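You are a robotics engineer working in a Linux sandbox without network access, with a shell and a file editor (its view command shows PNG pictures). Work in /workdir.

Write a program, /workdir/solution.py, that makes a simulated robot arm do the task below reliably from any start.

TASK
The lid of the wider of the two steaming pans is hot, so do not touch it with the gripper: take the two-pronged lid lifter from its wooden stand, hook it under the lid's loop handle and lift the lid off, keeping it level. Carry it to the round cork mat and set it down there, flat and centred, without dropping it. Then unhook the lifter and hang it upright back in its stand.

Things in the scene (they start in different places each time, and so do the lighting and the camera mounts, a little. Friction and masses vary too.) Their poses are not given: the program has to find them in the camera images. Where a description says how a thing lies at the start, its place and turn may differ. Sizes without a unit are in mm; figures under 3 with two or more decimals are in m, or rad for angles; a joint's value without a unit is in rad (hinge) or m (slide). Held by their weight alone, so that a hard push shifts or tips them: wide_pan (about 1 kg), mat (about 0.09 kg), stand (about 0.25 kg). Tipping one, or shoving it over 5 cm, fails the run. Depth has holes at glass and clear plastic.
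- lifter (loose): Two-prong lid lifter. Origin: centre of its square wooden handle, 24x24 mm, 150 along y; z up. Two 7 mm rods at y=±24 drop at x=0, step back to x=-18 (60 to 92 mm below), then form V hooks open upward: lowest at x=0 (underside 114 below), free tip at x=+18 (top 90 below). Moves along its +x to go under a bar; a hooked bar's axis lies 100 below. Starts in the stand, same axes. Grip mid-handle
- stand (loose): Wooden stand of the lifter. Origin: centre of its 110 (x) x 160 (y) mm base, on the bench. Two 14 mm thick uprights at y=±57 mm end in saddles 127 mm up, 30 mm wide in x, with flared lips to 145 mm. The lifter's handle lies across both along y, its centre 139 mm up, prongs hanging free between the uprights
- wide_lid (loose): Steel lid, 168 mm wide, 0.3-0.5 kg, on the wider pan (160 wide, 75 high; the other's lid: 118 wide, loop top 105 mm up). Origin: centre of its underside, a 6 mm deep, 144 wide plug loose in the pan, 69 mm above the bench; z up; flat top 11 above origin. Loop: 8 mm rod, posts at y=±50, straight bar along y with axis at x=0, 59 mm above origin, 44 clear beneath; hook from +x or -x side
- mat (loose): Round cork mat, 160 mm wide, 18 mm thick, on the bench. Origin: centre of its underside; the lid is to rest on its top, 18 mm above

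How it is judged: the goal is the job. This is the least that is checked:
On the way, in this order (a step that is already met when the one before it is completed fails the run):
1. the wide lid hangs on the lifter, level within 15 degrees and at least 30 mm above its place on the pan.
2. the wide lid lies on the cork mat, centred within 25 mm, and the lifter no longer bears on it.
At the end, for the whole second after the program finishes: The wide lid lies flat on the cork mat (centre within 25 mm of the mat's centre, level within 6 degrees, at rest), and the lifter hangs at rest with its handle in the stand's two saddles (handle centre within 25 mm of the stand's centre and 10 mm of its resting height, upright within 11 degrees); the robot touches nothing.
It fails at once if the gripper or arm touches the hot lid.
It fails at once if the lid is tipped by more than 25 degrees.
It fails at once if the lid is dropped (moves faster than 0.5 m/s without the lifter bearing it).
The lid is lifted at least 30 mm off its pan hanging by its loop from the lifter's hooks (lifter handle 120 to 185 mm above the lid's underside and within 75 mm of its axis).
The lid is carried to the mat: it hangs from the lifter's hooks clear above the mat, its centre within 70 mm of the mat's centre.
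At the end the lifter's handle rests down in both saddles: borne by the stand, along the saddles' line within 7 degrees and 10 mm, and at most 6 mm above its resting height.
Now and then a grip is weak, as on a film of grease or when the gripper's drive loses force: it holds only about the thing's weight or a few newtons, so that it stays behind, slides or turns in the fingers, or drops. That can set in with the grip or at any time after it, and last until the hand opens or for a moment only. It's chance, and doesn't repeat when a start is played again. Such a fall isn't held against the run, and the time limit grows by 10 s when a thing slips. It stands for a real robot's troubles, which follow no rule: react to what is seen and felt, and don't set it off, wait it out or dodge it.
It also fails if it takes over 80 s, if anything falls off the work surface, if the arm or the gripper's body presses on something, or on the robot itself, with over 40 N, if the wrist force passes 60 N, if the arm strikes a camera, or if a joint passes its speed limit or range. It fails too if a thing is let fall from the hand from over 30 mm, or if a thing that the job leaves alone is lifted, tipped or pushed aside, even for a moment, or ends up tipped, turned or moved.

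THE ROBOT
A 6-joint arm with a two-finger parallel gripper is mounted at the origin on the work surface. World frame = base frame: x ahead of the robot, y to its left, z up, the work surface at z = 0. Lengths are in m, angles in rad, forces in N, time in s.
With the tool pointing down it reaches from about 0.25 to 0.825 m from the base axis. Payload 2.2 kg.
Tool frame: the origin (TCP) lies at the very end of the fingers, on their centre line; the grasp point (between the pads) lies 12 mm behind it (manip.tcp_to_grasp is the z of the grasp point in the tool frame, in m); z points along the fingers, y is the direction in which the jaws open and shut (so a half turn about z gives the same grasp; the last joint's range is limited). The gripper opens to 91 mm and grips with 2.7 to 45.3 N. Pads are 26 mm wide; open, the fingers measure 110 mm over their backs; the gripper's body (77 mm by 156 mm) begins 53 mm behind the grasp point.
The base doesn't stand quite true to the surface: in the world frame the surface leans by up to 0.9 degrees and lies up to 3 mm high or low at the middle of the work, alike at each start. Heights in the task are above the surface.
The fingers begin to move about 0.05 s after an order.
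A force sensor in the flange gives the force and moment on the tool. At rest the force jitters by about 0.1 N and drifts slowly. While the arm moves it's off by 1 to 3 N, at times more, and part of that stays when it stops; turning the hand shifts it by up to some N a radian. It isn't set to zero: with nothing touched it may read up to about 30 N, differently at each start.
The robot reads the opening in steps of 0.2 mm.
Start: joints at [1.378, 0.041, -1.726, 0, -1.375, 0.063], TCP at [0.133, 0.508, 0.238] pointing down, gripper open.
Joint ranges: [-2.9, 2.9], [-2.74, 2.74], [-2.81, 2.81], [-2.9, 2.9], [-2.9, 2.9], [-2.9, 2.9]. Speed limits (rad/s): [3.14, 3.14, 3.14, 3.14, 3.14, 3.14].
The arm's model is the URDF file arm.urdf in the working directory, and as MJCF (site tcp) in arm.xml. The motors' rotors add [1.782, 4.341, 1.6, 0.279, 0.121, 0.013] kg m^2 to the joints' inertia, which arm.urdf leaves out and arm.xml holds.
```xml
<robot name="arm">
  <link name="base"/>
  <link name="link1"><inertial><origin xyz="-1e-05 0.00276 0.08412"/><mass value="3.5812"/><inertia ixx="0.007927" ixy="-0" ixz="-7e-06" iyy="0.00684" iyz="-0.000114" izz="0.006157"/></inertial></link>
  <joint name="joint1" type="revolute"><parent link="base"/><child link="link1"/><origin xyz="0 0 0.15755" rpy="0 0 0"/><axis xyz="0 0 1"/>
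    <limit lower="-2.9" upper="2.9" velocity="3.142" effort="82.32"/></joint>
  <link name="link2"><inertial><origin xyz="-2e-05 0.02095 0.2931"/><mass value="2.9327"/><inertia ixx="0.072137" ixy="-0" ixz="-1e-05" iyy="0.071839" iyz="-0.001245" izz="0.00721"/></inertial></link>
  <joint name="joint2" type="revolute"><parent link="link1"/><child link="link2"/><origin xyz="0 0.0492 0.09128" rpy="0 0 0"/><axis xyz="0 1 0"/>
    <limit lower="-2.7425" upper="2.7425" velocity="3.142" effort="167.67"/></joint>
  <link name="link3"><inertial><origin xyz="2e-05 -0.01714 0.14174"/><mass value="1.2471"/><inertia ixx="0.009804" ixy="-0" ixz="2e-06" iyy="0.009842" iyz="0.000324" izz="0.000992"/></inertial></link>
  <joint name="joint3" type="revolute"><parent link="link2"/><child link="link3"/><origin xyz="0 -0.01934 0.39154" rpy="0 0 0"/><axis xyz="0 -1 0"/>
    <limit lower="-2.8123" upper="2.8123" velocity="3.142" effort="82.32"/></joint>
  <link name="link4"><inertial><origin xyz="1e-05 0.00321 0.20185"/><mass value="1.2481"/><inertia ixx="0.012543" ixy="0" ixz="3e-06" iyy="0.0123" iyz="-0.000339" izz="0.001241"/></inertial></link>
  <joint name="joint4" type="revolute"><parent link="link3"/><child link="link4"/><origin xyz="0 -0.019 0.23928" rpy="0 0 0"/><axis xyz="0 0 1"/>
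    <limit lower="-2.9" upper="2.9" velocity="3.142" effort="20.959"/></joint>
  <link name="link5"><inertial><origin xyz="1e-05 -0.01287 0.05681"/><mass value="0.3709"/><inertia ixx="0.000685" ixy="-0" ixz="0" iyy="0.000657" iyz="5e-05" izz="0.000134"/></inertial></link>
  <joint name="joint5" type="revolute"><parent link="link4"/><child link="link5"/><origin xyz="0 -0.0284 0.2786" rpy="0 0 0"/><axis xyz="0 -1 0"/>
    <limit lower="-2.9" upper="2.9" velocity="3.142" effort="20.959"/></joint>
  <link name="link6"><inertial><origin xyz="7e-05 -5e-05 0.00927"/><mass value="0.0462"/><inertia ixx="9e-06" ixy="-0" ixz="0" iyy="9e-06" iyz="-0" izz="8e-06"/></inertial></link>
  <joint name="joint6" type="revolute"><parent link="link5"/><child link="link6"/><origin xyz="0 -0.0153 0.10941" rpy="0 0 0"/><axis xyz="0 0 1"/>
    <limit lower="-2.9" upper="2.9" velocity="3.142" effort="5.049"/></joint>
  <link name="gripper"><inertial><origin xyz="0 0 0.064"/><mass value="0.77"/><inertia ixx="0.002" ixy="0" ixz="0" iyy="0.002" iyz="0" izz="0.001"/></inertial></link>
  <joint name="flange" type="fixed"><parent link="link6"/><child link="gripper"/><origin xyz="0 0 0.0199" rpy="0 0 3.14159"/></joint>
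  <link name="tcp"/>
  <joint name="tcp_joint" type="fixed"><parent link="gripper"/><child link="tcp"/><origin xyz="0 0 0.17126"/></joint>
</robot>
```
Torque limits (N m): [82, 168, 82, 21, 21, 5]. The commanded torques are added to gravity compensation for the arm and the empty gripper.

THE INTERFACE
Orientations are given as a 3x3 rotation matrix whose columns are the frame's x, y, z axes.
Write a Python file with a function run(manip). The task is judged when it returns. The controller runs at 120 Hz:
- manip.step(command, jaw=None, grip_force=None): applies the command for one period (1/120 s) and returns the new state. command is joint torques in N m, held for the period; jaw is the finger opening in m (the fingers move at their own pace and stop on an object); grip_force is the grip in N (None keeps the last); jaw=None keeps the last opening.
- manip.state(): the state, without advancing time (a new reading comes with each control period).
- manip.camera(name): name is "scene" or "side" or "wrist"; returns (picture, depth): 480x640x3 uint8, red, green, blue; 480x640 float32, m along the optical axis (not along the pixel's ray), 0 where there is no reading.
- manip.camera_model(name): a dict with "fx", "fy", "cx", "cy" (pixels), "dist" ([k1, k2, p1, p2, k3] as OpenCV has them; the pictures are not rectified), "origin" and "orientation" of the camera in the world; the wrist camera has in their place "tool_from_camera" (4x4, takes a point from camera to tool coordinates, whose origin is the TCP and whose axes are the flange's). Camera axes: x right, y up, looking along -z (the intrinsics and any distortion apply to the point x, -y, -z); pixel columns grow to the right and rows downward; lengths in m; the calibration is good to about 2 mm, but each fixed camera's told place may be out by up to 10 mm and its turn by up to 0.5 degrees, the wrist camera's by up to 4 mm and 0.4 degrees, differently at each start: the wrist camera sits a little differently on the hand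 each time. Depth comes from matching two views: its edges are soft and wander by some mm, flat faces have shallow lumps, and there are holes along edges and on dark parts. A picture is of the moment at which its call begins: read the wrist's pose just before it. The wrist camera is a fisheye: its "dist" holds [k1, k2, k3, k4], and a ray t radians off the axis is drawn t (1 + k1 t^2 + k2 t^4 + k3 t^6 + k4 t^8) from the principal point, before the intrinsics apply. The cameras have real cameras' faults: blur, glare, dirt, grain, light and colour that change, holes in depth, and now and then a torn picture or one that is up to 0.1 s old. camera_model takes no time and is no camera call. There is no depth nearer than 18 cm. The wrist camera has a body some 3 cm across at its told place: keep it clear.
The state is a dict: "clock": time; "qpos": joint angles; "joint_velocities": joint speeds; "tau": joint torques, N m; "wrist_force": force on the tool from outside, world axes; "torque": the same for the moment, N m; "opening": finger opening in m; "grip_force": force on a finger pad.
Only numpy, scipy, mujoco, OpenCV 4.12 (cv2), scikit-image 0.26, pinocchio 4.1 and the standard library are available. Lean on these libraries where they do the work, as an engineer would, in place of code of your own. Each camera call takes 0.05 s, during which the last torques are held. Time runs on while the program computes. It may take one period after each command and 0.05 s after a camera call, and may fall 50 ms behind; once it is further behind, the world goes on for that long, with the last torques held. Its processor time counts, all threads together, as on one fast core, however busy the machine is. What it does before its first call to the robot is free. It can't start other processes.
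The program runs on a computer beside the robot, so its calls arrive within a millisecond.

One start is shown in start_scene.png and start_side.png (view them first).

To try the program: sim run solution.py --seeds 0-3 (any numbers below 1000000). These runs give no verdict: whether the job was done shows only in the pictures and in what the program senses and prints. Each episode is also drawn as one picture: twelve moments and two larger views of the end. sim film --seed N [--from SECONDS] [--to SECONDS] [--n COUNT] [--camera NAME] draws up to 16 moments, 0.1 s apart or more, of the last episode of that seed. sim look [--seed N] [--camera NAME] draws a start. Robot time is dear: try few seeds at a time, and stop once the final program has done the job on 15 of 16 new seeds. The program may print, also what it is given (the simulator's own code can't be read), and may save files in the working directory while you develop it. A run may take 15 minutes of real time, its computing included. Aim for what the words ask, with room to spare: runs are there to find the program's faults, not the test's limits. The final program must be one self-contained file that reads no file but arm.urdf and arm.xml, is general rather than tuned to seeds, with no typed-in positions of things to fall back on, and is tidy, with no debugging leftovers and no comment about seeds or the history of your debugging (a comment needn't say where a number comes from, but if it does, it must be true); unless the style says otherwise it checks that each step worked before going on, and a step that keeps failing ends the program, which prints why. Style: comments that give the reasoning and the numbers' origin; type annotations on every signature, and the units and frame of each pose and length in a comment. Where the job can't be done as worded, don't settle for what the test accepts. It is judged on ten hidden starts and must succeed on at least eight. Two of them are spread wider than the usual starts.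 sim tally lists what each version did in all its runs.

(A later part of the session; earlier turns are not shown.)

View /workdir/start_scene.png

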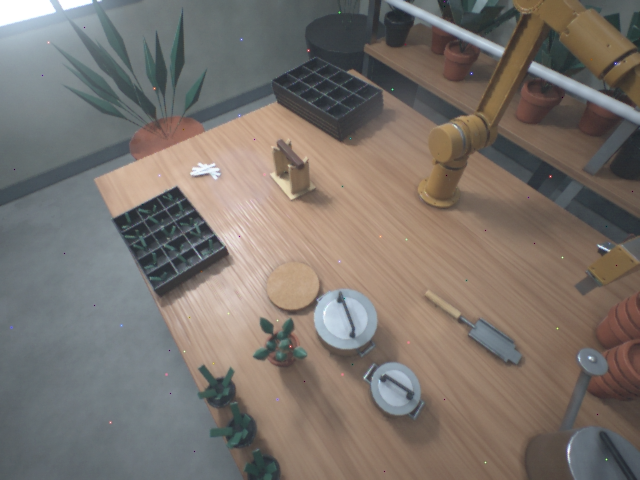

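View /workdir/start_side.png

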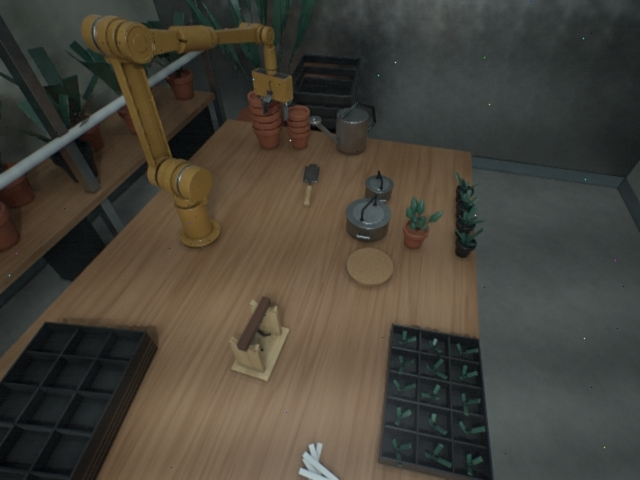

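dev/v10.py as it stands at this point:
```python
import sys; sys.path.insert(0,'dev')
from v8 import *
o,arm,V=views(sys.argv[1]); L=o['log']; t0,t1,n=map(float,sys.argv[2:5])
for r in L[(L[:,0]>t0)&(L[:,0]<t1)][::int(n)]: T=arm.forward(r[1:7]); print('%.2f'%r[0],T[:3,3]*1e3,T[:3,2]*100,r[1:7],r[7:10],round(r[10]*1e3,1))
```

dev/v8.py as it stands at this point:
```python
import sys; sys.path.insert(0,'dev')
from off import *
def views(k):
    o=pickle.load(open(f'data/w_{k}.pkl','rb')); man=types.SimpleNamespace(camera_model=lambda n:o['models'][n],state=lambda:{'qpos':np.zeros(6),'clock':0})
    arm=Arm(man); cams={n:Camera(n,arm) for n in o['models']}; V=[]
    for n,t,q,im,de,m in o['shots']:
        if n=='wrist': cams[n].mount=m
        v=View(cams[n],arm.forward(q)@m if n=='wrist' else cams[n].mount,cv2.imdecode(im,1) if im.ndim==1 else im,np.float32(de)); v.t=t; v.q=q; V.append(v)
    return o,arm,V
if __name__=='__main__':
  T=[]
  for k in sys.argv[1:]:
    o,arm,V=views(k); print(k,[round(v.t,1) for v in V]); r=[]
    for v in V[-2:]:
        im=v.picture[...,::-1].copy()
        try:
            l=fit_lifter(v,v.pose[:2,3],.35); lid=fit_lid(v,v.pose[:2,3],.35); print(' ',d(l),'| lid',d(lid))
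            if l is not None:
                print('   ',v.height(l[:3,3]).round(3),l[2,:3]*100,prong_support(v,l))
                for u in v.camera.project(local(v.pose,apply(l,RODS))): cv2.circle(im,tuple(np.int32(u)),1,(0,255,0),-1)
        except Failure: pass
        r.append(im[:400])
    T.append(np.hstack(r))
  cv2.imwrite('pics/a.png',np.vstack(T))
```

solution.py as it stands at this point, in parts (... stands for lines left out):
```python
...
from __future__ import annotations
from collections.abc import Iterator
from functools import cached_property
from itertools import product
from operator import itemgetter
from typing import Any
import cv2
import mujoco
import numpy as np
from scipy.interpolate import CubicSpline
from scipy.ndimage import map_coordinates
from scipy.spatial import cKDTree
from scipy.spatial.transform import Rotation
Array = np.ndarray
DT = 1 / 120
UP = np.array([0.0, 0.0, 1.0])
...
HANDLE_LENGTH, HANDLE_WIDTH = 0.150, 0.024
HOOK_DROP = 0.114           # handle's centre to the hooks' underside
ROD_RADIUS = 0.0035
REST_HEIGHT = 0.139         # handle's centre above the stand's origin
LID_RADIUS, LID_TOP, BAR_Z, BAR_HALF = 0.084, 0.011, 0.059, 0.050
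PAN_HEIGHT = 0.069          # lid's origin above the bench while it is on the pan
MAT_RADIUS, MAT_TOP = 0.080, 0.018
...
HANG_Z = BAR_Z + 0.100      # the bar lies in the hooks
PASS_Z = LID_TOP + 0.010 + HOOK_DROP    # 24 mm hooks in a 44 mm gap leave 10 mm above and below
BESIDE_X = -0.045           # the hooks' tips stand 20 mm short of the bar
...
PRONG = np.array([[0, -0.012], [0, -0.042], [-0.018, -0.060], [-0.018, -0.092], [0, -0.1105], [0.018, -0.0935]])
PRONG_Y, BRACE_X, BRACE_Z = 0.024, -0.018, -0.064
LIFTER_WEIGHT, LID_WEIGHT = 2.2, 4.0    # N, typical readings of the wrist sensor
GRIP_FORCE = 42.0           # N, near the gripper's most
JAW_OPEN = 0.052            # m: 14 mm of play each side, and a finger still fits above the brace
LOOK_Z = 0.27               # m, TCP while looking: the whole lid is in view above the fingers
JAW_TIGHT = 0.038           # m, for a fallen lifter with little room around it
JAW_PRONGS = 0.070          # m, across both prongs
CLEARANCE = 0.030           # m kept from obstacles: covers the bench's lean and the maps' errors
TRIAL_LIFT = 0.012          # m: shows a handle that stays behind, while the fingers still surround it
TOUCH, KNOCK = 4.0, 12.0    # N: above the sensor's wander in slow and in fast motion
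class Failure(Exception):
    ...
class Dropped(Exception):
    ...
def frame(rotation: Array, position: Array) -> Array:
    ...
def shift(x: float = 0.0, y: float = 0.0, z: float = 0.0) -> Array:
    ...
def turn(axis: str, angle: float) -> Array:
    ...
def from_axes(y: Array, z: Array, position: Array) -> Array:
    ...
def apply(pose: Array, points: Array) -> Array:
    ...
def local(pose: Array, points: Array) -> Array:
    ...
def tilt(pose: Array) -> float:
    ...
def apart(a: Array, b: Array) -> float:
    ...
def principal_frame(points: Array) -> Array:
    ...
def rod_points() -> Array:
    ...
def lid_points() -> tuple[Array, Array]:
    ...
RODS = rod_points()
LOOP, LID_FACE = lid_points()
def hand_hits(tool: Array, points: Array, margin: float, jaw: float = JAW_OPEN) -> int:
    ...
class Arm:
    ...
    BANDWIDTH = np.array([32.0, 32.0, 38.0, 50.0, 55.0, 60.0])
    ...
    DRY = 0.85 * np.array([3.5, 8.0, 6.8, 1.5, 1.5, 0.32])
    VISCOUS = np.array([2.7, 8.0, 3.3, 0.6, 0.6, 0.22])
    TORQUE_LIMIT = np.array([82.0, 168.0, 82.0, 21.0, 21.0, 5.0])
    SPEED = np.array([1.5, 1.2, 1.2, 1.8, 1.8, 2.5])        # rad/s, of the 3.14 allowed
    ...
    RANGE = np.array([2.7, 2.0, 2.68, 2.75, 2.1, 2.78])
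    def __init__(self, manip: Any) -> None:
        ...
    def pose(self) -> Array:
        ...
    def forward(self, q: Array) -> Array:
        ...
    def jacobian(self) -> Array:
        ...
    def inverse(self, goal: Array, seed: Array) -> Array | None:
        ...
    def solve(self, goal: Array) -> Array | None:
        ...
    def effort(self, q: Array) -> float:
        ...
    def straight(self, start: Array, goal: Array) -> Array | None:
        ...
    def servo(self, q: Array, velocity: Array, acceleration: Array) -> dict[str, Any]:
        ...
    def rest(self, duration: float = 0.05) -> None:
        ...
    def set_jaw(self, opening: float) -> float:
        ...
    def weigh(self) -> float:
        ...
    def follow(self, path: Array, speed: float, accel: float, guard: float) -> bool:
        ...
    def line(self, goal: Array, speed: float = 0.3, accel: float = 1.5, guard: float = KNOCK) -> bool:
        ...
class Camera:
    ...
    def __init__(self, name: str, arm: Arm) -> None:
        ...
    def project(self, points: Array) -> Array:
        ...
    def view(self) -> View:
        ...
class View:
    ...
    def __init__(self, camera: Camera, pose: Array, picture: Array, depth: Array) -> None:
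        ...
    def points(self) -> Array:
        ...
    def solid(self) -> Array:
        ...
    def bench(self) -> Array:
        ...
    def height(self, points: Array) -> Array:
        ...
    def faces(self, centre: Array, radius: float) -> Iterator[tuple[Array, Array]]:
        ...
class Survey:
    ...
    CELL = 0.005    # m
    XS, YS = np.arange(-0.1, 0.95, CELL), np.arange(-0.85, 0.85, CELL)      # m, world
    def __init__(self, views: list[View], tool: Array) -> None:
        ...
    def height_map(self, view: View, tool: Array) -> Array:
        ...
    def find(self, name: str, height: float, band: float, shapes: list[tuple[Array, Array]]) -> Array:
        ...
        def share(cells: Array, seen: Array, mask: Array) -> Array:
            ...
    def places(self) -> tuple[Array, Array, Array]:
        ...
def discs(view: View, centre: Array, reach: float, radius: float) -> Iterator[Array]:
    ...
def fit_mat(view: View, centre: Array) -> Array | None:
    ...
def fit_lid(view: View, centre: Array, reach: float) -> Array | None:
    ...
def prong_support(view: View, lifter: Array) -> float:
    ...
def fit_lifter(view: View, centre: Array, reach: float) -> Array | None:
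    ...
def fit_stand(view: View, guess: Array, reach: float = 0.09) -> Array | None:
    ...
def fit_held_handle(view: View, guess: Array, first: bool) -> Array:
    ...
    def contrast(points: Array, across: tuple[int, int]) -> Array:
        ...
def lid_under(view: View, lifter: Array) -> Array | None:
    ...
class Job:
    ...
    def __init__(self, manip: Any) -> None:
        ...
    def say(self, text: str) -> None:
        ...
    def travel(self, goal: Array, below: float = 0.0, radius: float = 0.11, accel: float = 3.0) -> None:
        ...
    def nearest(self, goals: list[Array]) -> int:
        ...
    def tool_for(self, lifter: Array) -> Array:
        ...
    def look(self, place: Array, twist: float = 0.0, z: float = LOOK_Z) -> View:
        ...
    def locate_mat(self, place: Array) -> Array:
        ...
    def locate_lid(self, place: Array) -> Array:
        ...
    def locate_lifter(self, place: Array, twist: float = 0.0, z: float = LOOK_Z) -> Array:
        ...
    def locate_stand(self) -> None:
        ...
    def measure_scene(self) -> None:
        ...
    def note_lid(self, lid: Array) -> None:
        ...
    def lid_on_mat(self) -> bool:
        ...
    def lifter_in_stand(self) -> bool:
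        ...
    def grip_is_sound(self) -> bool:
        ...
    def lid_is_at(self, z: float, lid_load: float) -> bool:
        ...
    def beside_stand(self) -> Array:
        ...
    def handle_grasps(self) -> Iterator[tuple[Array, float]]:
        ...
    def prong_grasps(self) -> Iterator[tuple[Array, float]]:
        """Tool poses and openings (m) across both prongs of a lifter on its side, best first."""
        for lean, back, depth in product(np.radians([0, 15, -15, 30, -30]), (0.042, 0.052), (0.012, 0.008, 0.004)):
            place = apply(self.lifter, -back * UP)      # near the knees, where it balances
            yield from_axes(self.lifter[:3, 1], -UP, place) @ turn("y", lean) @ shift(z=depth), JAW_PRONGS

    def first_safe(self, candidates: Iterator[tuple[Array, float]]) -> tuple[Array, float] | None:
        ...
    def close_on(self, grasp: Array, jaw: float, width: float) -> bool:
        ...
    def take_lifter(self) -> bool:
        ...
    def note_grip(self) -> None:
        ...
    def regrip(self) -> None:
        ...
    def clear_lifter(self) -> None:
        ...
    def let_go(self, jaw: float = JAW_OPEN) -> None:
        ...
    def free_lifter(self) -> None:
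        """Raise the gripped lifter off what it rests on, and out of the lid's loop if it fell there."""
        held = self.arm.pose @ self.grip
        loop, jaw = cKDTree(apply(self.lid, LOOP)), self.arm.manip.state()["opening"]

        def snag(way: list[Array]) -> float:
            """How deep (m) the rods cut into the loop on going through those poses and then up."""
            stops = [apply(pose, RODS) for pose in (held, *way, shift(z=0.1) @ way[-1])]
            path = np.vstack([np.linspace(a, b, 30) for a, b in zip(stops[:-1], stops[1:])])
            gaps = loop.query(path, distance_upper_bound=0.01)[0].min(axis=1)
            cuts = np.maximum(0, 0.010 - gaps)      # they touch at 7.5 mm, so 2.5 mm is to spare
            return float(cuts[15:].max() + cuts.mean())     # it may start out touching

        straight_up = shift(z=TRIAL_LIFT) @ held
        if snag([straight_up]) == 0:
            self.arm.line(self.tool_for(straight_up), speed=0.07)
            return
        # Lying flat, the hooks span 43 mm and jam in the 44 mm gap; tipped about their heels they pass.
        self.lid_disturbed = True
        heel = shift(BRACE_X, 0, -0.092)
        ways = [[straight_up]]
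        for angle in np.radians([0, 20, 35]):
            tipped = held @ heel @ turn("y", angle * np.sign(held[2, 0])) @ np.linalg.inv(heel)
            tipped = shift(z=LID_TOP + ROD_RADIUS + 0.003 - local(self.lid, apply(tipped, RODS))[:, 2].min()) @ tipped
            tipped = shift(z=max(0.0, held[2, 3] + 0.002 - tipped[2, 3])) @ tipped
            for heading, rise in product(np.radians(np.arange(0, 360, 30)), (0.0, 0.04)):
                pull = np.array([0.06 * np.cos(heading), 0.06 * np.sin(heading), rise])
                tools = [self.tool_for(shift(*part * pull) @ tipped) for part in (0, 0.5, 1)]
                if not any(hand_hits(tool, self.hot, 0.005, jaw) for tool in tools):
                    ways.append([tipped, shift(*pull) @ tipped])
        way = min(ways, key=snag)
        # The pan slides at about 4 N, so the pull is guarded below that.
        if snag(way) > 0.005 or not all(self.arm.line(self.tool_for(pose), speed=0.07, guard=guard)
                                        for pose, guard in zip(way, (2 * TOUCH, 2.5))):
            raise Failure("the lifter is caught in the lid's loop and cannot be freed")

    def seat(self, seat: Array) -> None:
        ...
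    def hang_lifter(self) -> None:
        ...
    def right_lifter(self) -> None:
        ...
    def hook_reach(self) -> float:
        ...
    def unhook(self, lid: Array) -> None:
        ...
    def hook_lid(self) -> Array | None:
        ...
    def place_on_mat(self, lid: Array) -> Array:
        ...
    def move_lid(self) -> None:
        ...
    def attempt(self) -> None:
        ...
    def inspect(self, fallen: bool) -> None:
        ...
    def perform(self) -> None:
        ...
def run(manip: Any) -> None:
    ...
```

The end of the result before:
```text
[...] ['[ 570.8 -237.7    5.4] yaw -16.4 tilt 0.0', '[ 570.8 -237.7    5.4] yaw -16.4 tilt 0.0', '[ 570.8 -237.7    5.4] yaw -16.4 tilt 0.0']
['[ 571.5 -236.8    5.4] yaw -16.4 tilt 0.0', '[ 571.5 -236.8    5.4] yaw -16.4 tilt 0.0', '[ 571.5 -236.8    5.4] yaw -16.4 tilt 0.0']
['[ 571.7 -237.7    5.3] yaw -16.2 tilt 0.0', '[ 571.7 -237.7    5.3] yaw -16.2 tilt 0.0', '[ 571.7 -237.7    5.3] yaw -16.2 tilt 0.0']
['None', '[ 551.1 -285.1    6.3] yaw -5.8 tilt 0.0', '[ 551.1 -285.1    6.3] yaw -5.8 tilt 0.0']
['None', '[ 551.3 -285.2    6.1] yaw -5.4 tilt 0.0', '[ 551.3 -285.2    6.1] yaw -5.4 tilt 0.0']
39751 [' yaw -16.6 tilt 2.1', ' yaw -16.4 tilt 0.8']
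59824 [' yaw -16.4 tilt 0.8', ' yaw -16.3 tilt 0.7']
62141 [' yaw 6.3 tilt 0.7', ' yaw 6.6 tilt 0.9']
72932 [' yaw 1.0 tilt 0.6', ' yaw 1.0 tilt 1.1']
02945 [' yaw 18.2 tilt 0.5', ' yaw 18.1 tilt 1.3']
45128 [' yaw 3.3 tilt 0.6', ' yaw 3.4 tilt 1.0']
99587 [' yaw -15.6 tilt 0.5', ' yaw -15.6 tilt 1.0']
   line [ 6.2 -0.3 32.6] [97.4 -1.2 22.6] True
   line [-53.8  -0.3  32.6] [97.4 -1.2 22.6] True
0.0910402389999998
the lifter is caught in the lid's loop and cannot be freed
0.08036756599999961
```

```bash
cd /workdir; rm -f data/claim*; cat > dev/fault.json <<'EOF'
{"62141":{"kind":"drop","at":"lid_is_at","delay":0.0,"last":0.3},
"59824":{"kind":"drop","at":"hang_lifter","delay":1.0,"last":0.3},
"99587":{"kind":"weak","at":"place_on_mat","delay":0.4,"last":100},
"pool":[{"kind":"drop","at":"hook_lid","delay":1.7,"last":0.3}]}
EOF
time sim run dev/wrap.py --seeds 21-24
```

```text
seed 21: stopped at 80.00 s: out of time (80.0 s, 0.42 s of it while the program computed)
  peaks (forces smoothed over 0.04 s; joint_speed as a share of its limit): {'wrist_N': 7.46, 'joint_speed': 0.8}
  printed:
    key 59824 {'kind': 'drop', 'at': 'hang_lifter', 'delay': 1.0, 'last': 0.3}
      7.1 s  mat at [0.63  0.005 0.02 ], lid at [0.549 0.366 0.068], stand at [ 0.571 -0.237  0.005]
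     17.6 s  the lid hangs on the hooks (3.8 N)
     22.7 s  the lid lies on the mat
    [inject drop at 25.4]
     26.2 s  the lifter has slipped out of the fingers
     33.5 s  moving the lifter to open ground
     69.9 s  the lid hangs on the hooks (4.4 N)
     73.9 s  the lid lies on the mat
seed 22: ran (27.12 s, 0.7 s of it while the program computed)
  peaks (forces smoothed over 0.04 s; joint_speed as a share of its limit): {'wrist_N': 5.68, 'joint_speed': 0.8}
  printed:
    key 62141 {'kind': 'drop', 'at': 'lid_is_at', 'delay': 0.0, 'last': 0.3}
      8.0 s  mat at [0.599 0.061 0.019], lid at [0.611 0.284 0.067], stand at [ 0.501 -0.255  0.005]
    [inject drop at 18.1]
     18.1 s  the lid hangs on the hooks (3.9 N)
     18.7 s  the lifter has slipped out of the fingers
    Traceback (most recent call last):
      File "/workdir/dev/wrap.py", line 37, in run
        try: spy.job=solution.Job(spy); spy.job.perform()
                                        ~~~~~~~~~~~~~~~^^
      File "/workdir/solution.py", line 1176, in perform
        self.attempt()
        ~~~~~~~~~~~~^^
      File "/workdir/solution.py", line 1142, in attempt
        self.free_lifter()
        ~~~~~~~~~~~~~~~~^^
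      File "/workdir/solution.py", line 993, in free_lifter
        raise Failure("the lifter is caught in the lid's loop and cannot be freed")
    solution.Failure: the lifter is caught in the lid's loop and cannot be freed
seed 23: ran (24.11 s, 0.49 s of it while the program computed)
  peaks (forces smoothed over 0.04 s; joint_speed as a share of its limit): {'wrist_N': 7.98, 'joint_speed': 0.8}
  printed:
    key 99587 {'kind': 'weak', 'at': 'place_on_mat', 'delay': 0.4, 'last': 100}
      7.6 s  mat at [0.632 0.021 0.021], lid at [0.494 0.304 0.071], stand at [ 0.579 -0.293  0.007]
     17.9 s  the lid hangs on the hooks (5.0 N)
    [inject weak at 18.3]
     18.9 s  the lifter has slipped out of the fingers
    Traceback (most recent call last):
      File "/workdir/dev/wrap.py", line 37, in run
        try: spy.job=solution.Job(spy); spy.job.perform()
                                        ~~~~~~~~~~~~~~~^^
      File "/workdir/solution.py", line 1176, in perform
        self.attempt()
        ~~~~~~~~~~~~^^
      File "/workdir/solution.py", line 1140, in attempt
        if not self.take_lifter():
               ~~~~~~~~~~~~~~~~^^
      File "/workdir/solution.py", line 902, in take_lifter
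        self.clear_lifter()
        ~~~~~~~~~~~~~~~~~^^
      File "/workdir/solution.py", line 932, in clear_lifter
        raise Failure("the lifter lies where the hand cannot take it safely")
    solution.Failure: the lifter lies where the hand cannot take it safely
seed 24: ran (22.28 s, 0.53 s of it while the program computed)
  peaks (forces smoothed over 0.04 s; joint_speed as a share of its limit): {'wrist_N': 3.6, 'joint_speed': 0.8}
  printed:
    key 94956 {'kind': 'drop', 'at': 'hook_lid', 'delay': 1.7, 'last': 0.3}
      6.2 s  mat at [0.492 0.395 0.015], lid at [0.467 0.012 0.07 ], stand at [ 0.376 -0.225  0.004]
    [inject drop at 11.3]
     12.1 s  the lifter has slipped out of the fingers
    Traceback (most recent call last):
      File "/workdir/dev/wrap.py", line 37, in run
        try: spy.job=solution.Job(spy); spy.job.perform()
                                        ~~~~~~~~~~~~~~~^^
      File "/workdir/solution.py", line 1176, in perform
        self.attempt()
        ~~~~~~~~~~~~^^
      File "/workdir/solution.py", line 1144, in attempt
        self.right_lifter()
        ~~~~~~~~~~~~~~~~~^^
      File "/workdir/solution.py", line 1044, in right_lifter
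        raise Failure("no way to bring the fallen lifter into its stand")
    solution.Failure: no way to bring the fallen lifter into its stand
seed 21 drawn, picture: /workdir/pics/film_29_21.png
seed 22 drawn, picture: /workdir/pics/film_29_22.png
seed 23 drawn, picture: /workdir/pics/film_29_23.png
seed 24 drawn, picture: /workdir/pics/film_29_24.png
4 run

real	2m8.087s
user	0m0.035s
sys	0m0.011s
```

```bash
cd /workdir; python3 -c "
import cv2,numpy as np
I=[cv2.imread(f'pics/film_29_{s}.png')[675:] for s in (22,23,24)]
cv2.imwrite('pics/b.png',np.vstack(I))"; python3 dev/v10.py 62141 23.8 26.5 10
```

View /workdir/pics/b.png

View /workdir/pics/film_29_21.png

```text
23.81 [501.1 274.3 128.1] [ 32.   28.1 -90.5] [ 0.5 -0.  -2.1  0.1 -0.7 -1. ] [ -3.3 -10.  -17.4] 52.0
23.89 [501.1 274.4 127.9] [ 32.   28.  -90.5] [ 0.5 -0.  -2.1  0.1 -0.7 -1. ] [ -3.5  -9.7 -16. ] 52.0
23.98 [501.7 274.7 125.2] [ 32.   28.  -90.5] [ 0.5 -0.  -2.1  0.1 -0.7 -1. ] [ -3.6  -9.9 -16. ] 52.0
24.06 [503.1 276.5 120.6] [ 32.   28.1 -90.5] [ 0.5 -0.  -2.1  0.1 -0.7 -1. ] [ -4.   -9.9 -16.6] 52.0
24.14 [505.5 278.7 114.1] [ 32.   28.1 -90.5] [ 0.5  0.  -2.1  0.1 -0.6 -1. ] [ -4.5  -9.9 -17.1] 52.0
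24.23 [508.3 281.  106.7] [ 32.   28.1 -90.5] [ 0.5  0.  -2.1  0.1 -0.6 -1. ] [ -3.6 -10.  -17. ] 52.0
24.31 [510.7 283.2  99.8] [ 32.   28.1 -90.5] [ 0.5  0.  -2.1  0.1 -0.6 -1. ] [ -3.   -9.3 -17.7] 52.0
24.39 [512.5 284.7  94.7] [ 32.   28.1 -90.5] [ 0.5  0.1 -2.1  0.2 -0.6 -1. ] [ -3.4  -9.6 -17.4] 52.0
24.48 [513.5 285.3  92.1] [ 32.   28.  -90.5] [ 0.5  0.1 -2.1  0.2 -0.6 -1. ] [ -3.8  -9.8 -17. ] 52.0
24.56 [513.6 285.3  91.5] [ 32.   28.  -90.5] [ 0.5  0.1 -2.1  0.2 -0.6 -1. ] [ -3.8  -9.3 -16.9] 52.0
24.64 [513.6 285.3  91.5] [ 32.   28.  -90.5] [ 0.5  0.1 -2.1  0.2 -0.6 -1. ] [ -3.8  -9.7 -17.1] 52.0
24.73 [513.6 285.3  91.3] [ 32.   28.  -90.5] [ 0.5  0.1 -2.1  0.2 -0.6 -1. ] [ -3.5  -9.  -16.2] 52.0
24.81 [514.1 285.5  90.1] [ 32.   28.  -90.5] [ 0.5  0.1 -2.1  0.2 -0.6 -1. ] [ -3.9  -9.3 -17. ] 52.0
24.89 [514.7 286.3  88.9] [ 32.   28.  -90.5] [ 0.5  0.1 -2.1  0.2 -0.6 -1. ] [ -3.8  -9.4 -16.8] 52.0
24.98 [515.1 286.7  87.6] [ 32.   28.  -90.5] [ 0.5  0.1 -2.1  0.2 -0.6 -1. ] [ -3.5  -9.9 -16.9] 52.0
25.06 [515.1 286.8  87. ] [ 32.   28.  -90.5] [ 0.5  0.1 -2.1  0.2 -0.6 -1. ] [ -3.9  -9.8 -16.9] 52.0
25.14 [515.1 286.8  87. ] [ 32.   28.  -90.5] [ 0.5  0.1 -2.1  0.2 -0.6 -1. ] [ -4.2  -9.5 -17.2] 52.0
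25.23 [515.1 286.8  87. ] [ 32.   28.  -90.5] [ 0.5  0.1 -2.1  0.2 -0.6 -1. ] [ -4.1  -9.7 -16.9] 52.0
25.31 [515.1 286.8  87. ] [ 32.   28.  -90.5] [ 0.5  0.1 -2.1  0.2 -0.6 -1. ] [ -3.9 -10.  -16.9] 46.8
25.39 [515.1 286.8  87. ] [ 32.   28.  -90.5] [ 0.5  0.1 -2.1  0.2 -0.6 -1. ] [ -4.1  -9.7 -16.7] 38.2
25.48 [515.1 286.8  87. ] [ 32.   28.  -90.5] [ 0.5  0.1 -2.1  0.2 -0.6 -1. ] [ -4.1  -9.7 -16.9] 29.0
25.56 [515.  286.8  86.9] [ 32.   28.  -90.5] [ 0.5  0.1 -2.1  0.2 -0.6 -1. ] [ -4.2  -9.6 -18.2] 23.9
25.64 [515.1 286.8  86.9] [ 32.   28.  -90.5] [ 0.5  0.1 -2.1  0.2 -0.6 -1. ] [ -4.   -9.8 -18.5] 23.9
```

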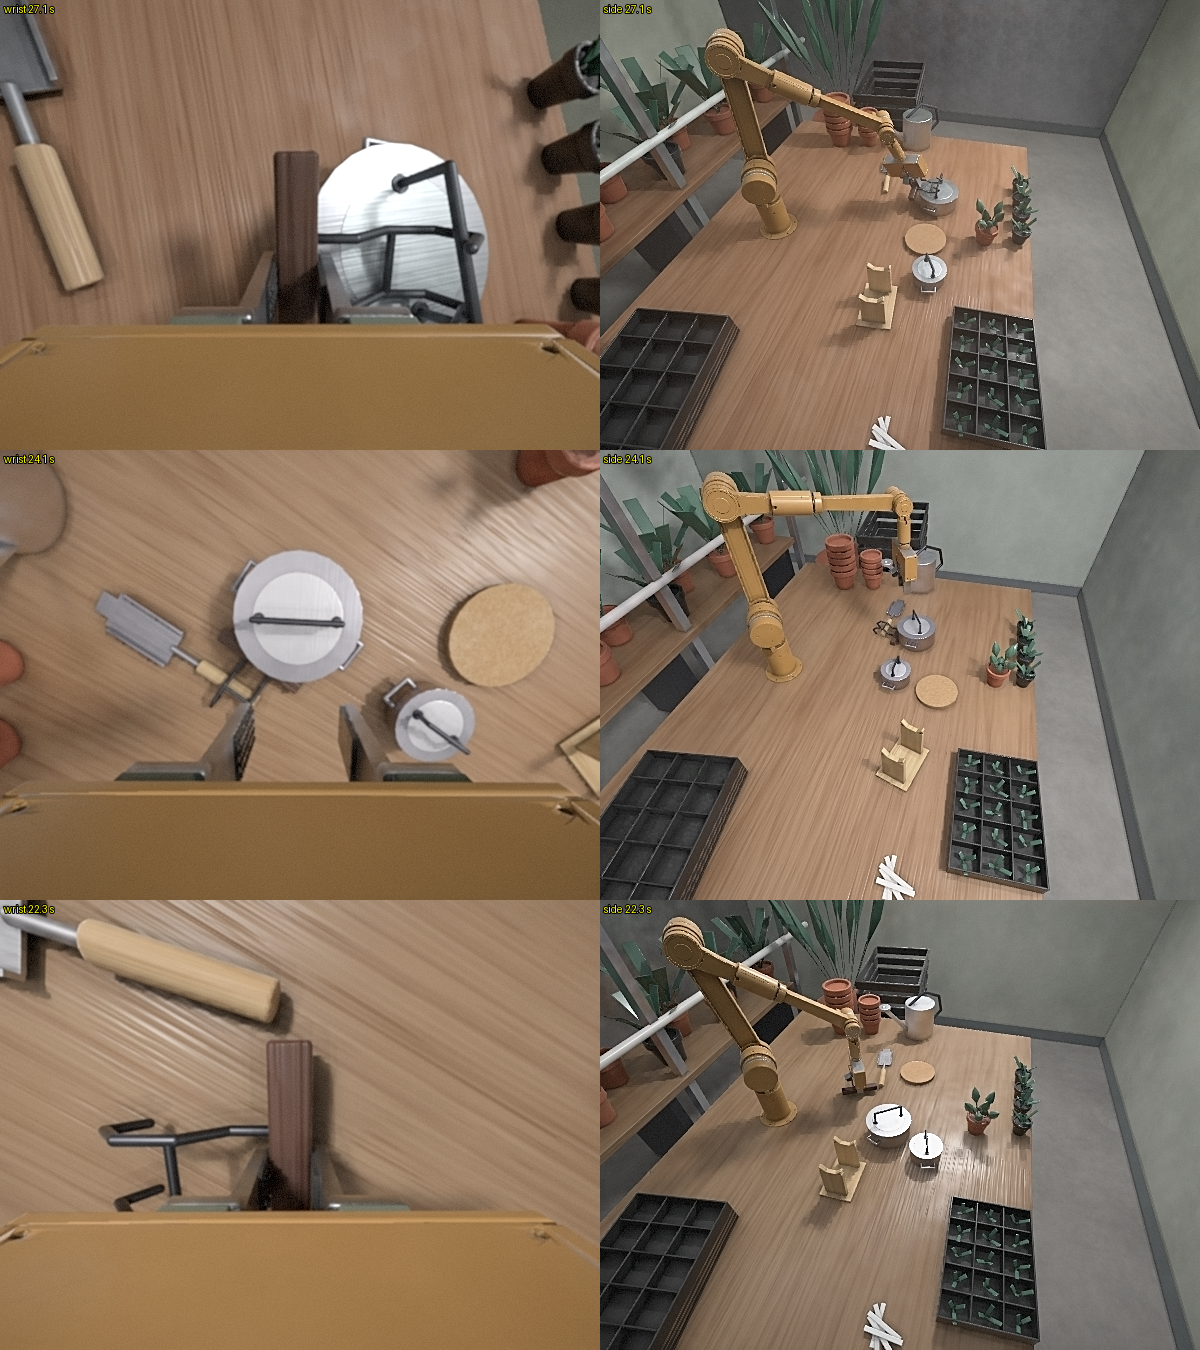

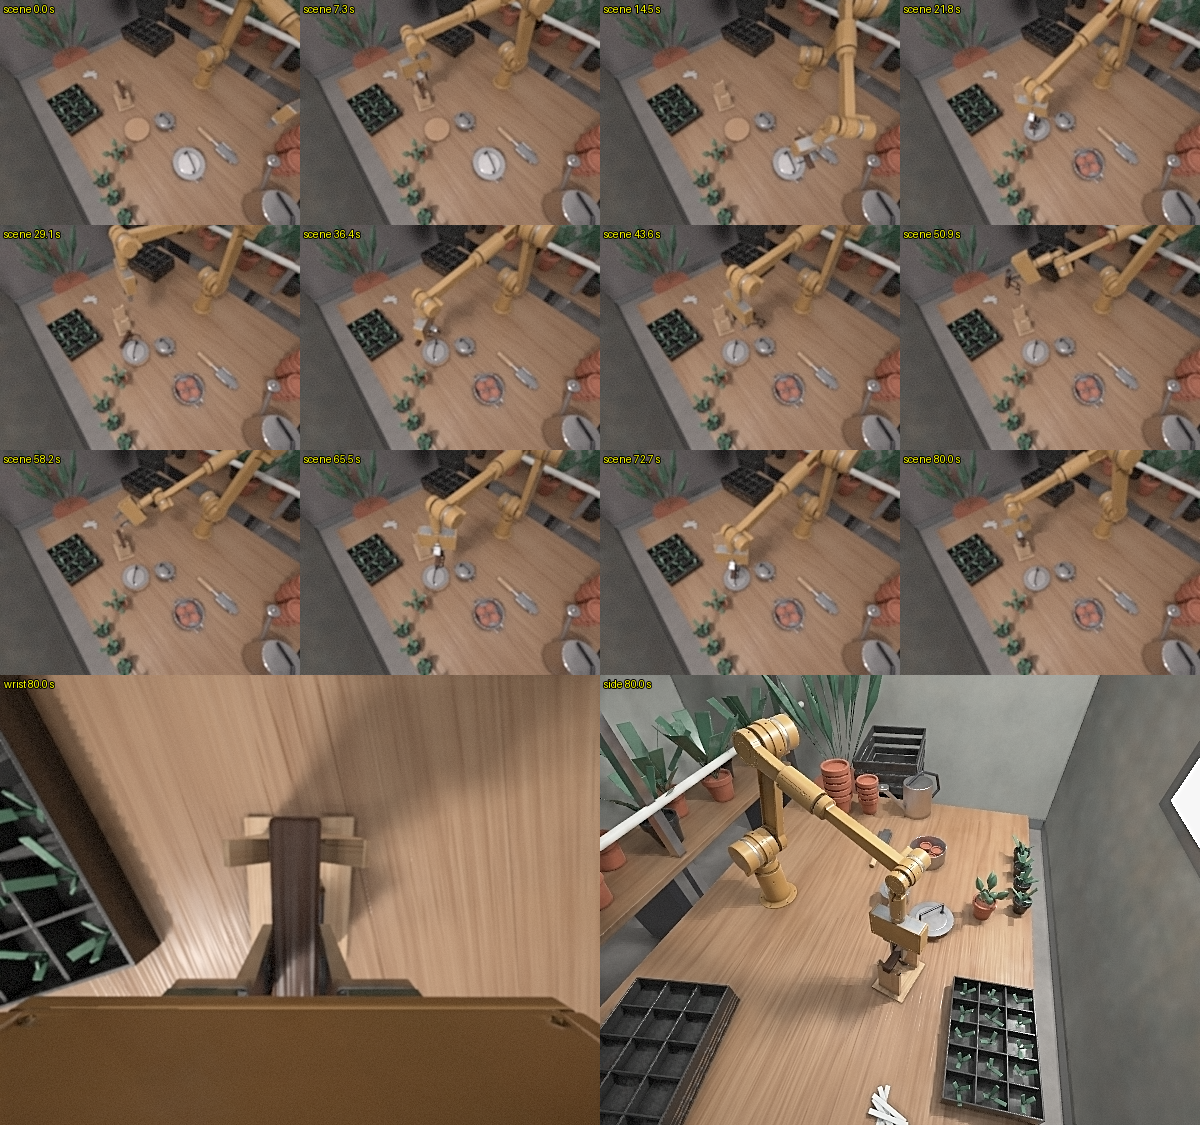

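```bash
cd /workdir; python3 - <<'EOF'
s=open('solution.py').read()
def rep(a,b):
    global s
    assert s.count(a)==1,a; s=s.replace(a,b)
rep("""        for angle in np.radians([0, 20, 35]):
""","""        slope = np.arcsin(held[2, 2])       # of the prongs, rising towards the handle
        for angle in (0.0, *np.maximum(0.0, np.radians([20, 35]) - slope)):
""")
rep("(0.042, 0.052), (0.012, 0.008, 0.004)):\n            place = apply(self.lifter, -back * UP)      # near the knees, where it balances",
    "(0, 6, 12, 18), (0.012, 0.007, 0.002)):\n            # From the knees, where it balances, towards the heels.\n            place = apply(self.lifter, np.array([0, 0, -0.042]) + back * 0)")
rep("""        for lean, back, depth in product(np.radians([0, 15, -15, 30, -30]), (0, 6, 12, 18), (0.012, 0.007, 0.002)):
            # From the knees, where it balances, towards the heels.
            place = apply(self.lifter, np.array([0, 0, -0.042]) + back * 0)
""","""        # (x, z) in the lifter's frame: from the knees, where it balances, towards the heels.
        places = [(0, -0.042), (-0.009, -0.051), (-0.018, -0.066), (-0.018, -0.080)]
        for (x, z), lean, depth in product(places, np.radians([0, 15, -15, 30, -30]), (0.012, 0.007, 0.002)):
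            place = apply(self.lifter, np.array([x, 0, z]))
""")
open('solution.py','w').write(s)
EOF
cat > dev/v14.py <<'EOF'
import sys; sys.path.insert(0,'dev')
from v8 import *
import solution
def job(k):
    o,arm,V=views(k); j=Job.__new__(Job); j.arm=arm; j.survey=Survey(V[:2],arm.forward(V[0].q)); m,l,h=j.survey.places(); j.obstacles=j.survey.obstacles
    j.obstacles[np.linalg.norm(j.obstacles[:,:2]-l,axis=1)<.079,2]=.08
    L=fit_lifter(V[4],h,.14); j.stand=from_axes(L[:3,1],UP,L[:3,3])@shift(z=-.139)
    for v in V[5:]:
        if v.pose[2,3]>.38 and (v.depth[100:250,300:340]>0).mean()>.5:
            a=fit_lifter(v,v.pose[:2,3],.35); b=fit_lid(v,v.pose[:2,3],.35)
            if a is not None and tilt(a)>.3 and not hasattr(j,'lifter'): j.lifter=a; j.scenery=v; arm.q=v.q
            if b is not None: j.note_lid(b)
    if not hasattr(j,'lid'): j.note_lid(fit_lid(V[3],l,.2))
    return j,arm
for k in ('62141','99587','94956'):
    j,arm=job(k); a=j.first_safe(j.handle_grasps()); b=j.first_safe(j.prong_grasps()); print(k,d(j.lifter),j.lifter[2,:3]*100,local(j.lid,j.lifter[:3,3])*1e3,[None if p is None else d(np.linalg.inv(j.lifter)@p[0]) for p in(a,b)])
    if a is None: continue
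    g=a[0]; arm.q=arm.solve(g); j.grip=np.linalg.inv(g)@j.lifter; j.grip[:3,:3]=np.rint(j.grip[:3,:3]); arm.manip.state=lambda:{'opening':.024}
    arm.line=lambda g,**k:(print('   line',(g-arm.pose)[:3,3]*1e3,(g@j.grip)[2,:3]*100,arm.straight(arm.q,g) is not None),True)[1]
    try: j.free_lifter()
    except Failure as e: print(e)
print(d(j.stand)); others=j.beside_stand()
for lean in np.radians([20,30,40,50]):
  for angle in (0,np.pi):
    tool=j.tool_for(j.stand@turn('z',angle)@shift(z=.143)@turn('y',lean*np.sign(j.grip[2,0]))); back=tool@shift(z=-.045); R=Arm.RANGE; Arm.RANGE=np.ones(6)*3
    print(round(np.degrees(lean)),angle,[arm.solve(t) if arm.solve(t) is None else np.round(arm.solve(t)*100) for t in (shift(z=.17)@tool,tool,back)],hand_hits(tool,others,.02),hand_hits(back,others,.02)); Arm.RANGE=R
EOF
OMP_NUM_THREADS=1 python3 dev/v14.py
```

```text
62141 [513.7 285.7  91.6] yaw -138.8 tilt 106.3 [ 90.5  32.  -28.1] [93.8  3.7 24. ] ['[-5.  0.  0.] yaw 90.0 tilt 90.0', '[-10.9  -3.8 -38.6] yaw 180.0 tilt 73.7']
the lifter is caught in the lid's loop and cannot be freed
Traceback (most recent call last):
  File "/workdir/dev/v14.py", line 16, in <module>
    j,arm=job(k); a=j.first_safe(j.handle_grasps()); b=j.first_safe(j.prong_grasps()); print(k,d(j.lifter),j.lifter[2,:3]*100,local(j.lid,j.lifter[:3,3])*1e3,[None if p is None else d(np.linalg.inv(j.lifter)@p[0]) for p in(a,b)])
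          ~~~^^^
  File "/workdir/dev/v14.py", line 7, in job
    L=fit_lifter(V[4],h,.14); j.stand=from_axes(L[:3,1],UP,L[:3,3])@shift(z=-.139)
                                                ~^^^^^^
TypeError: 'NoneType' object is not subscriptable
```

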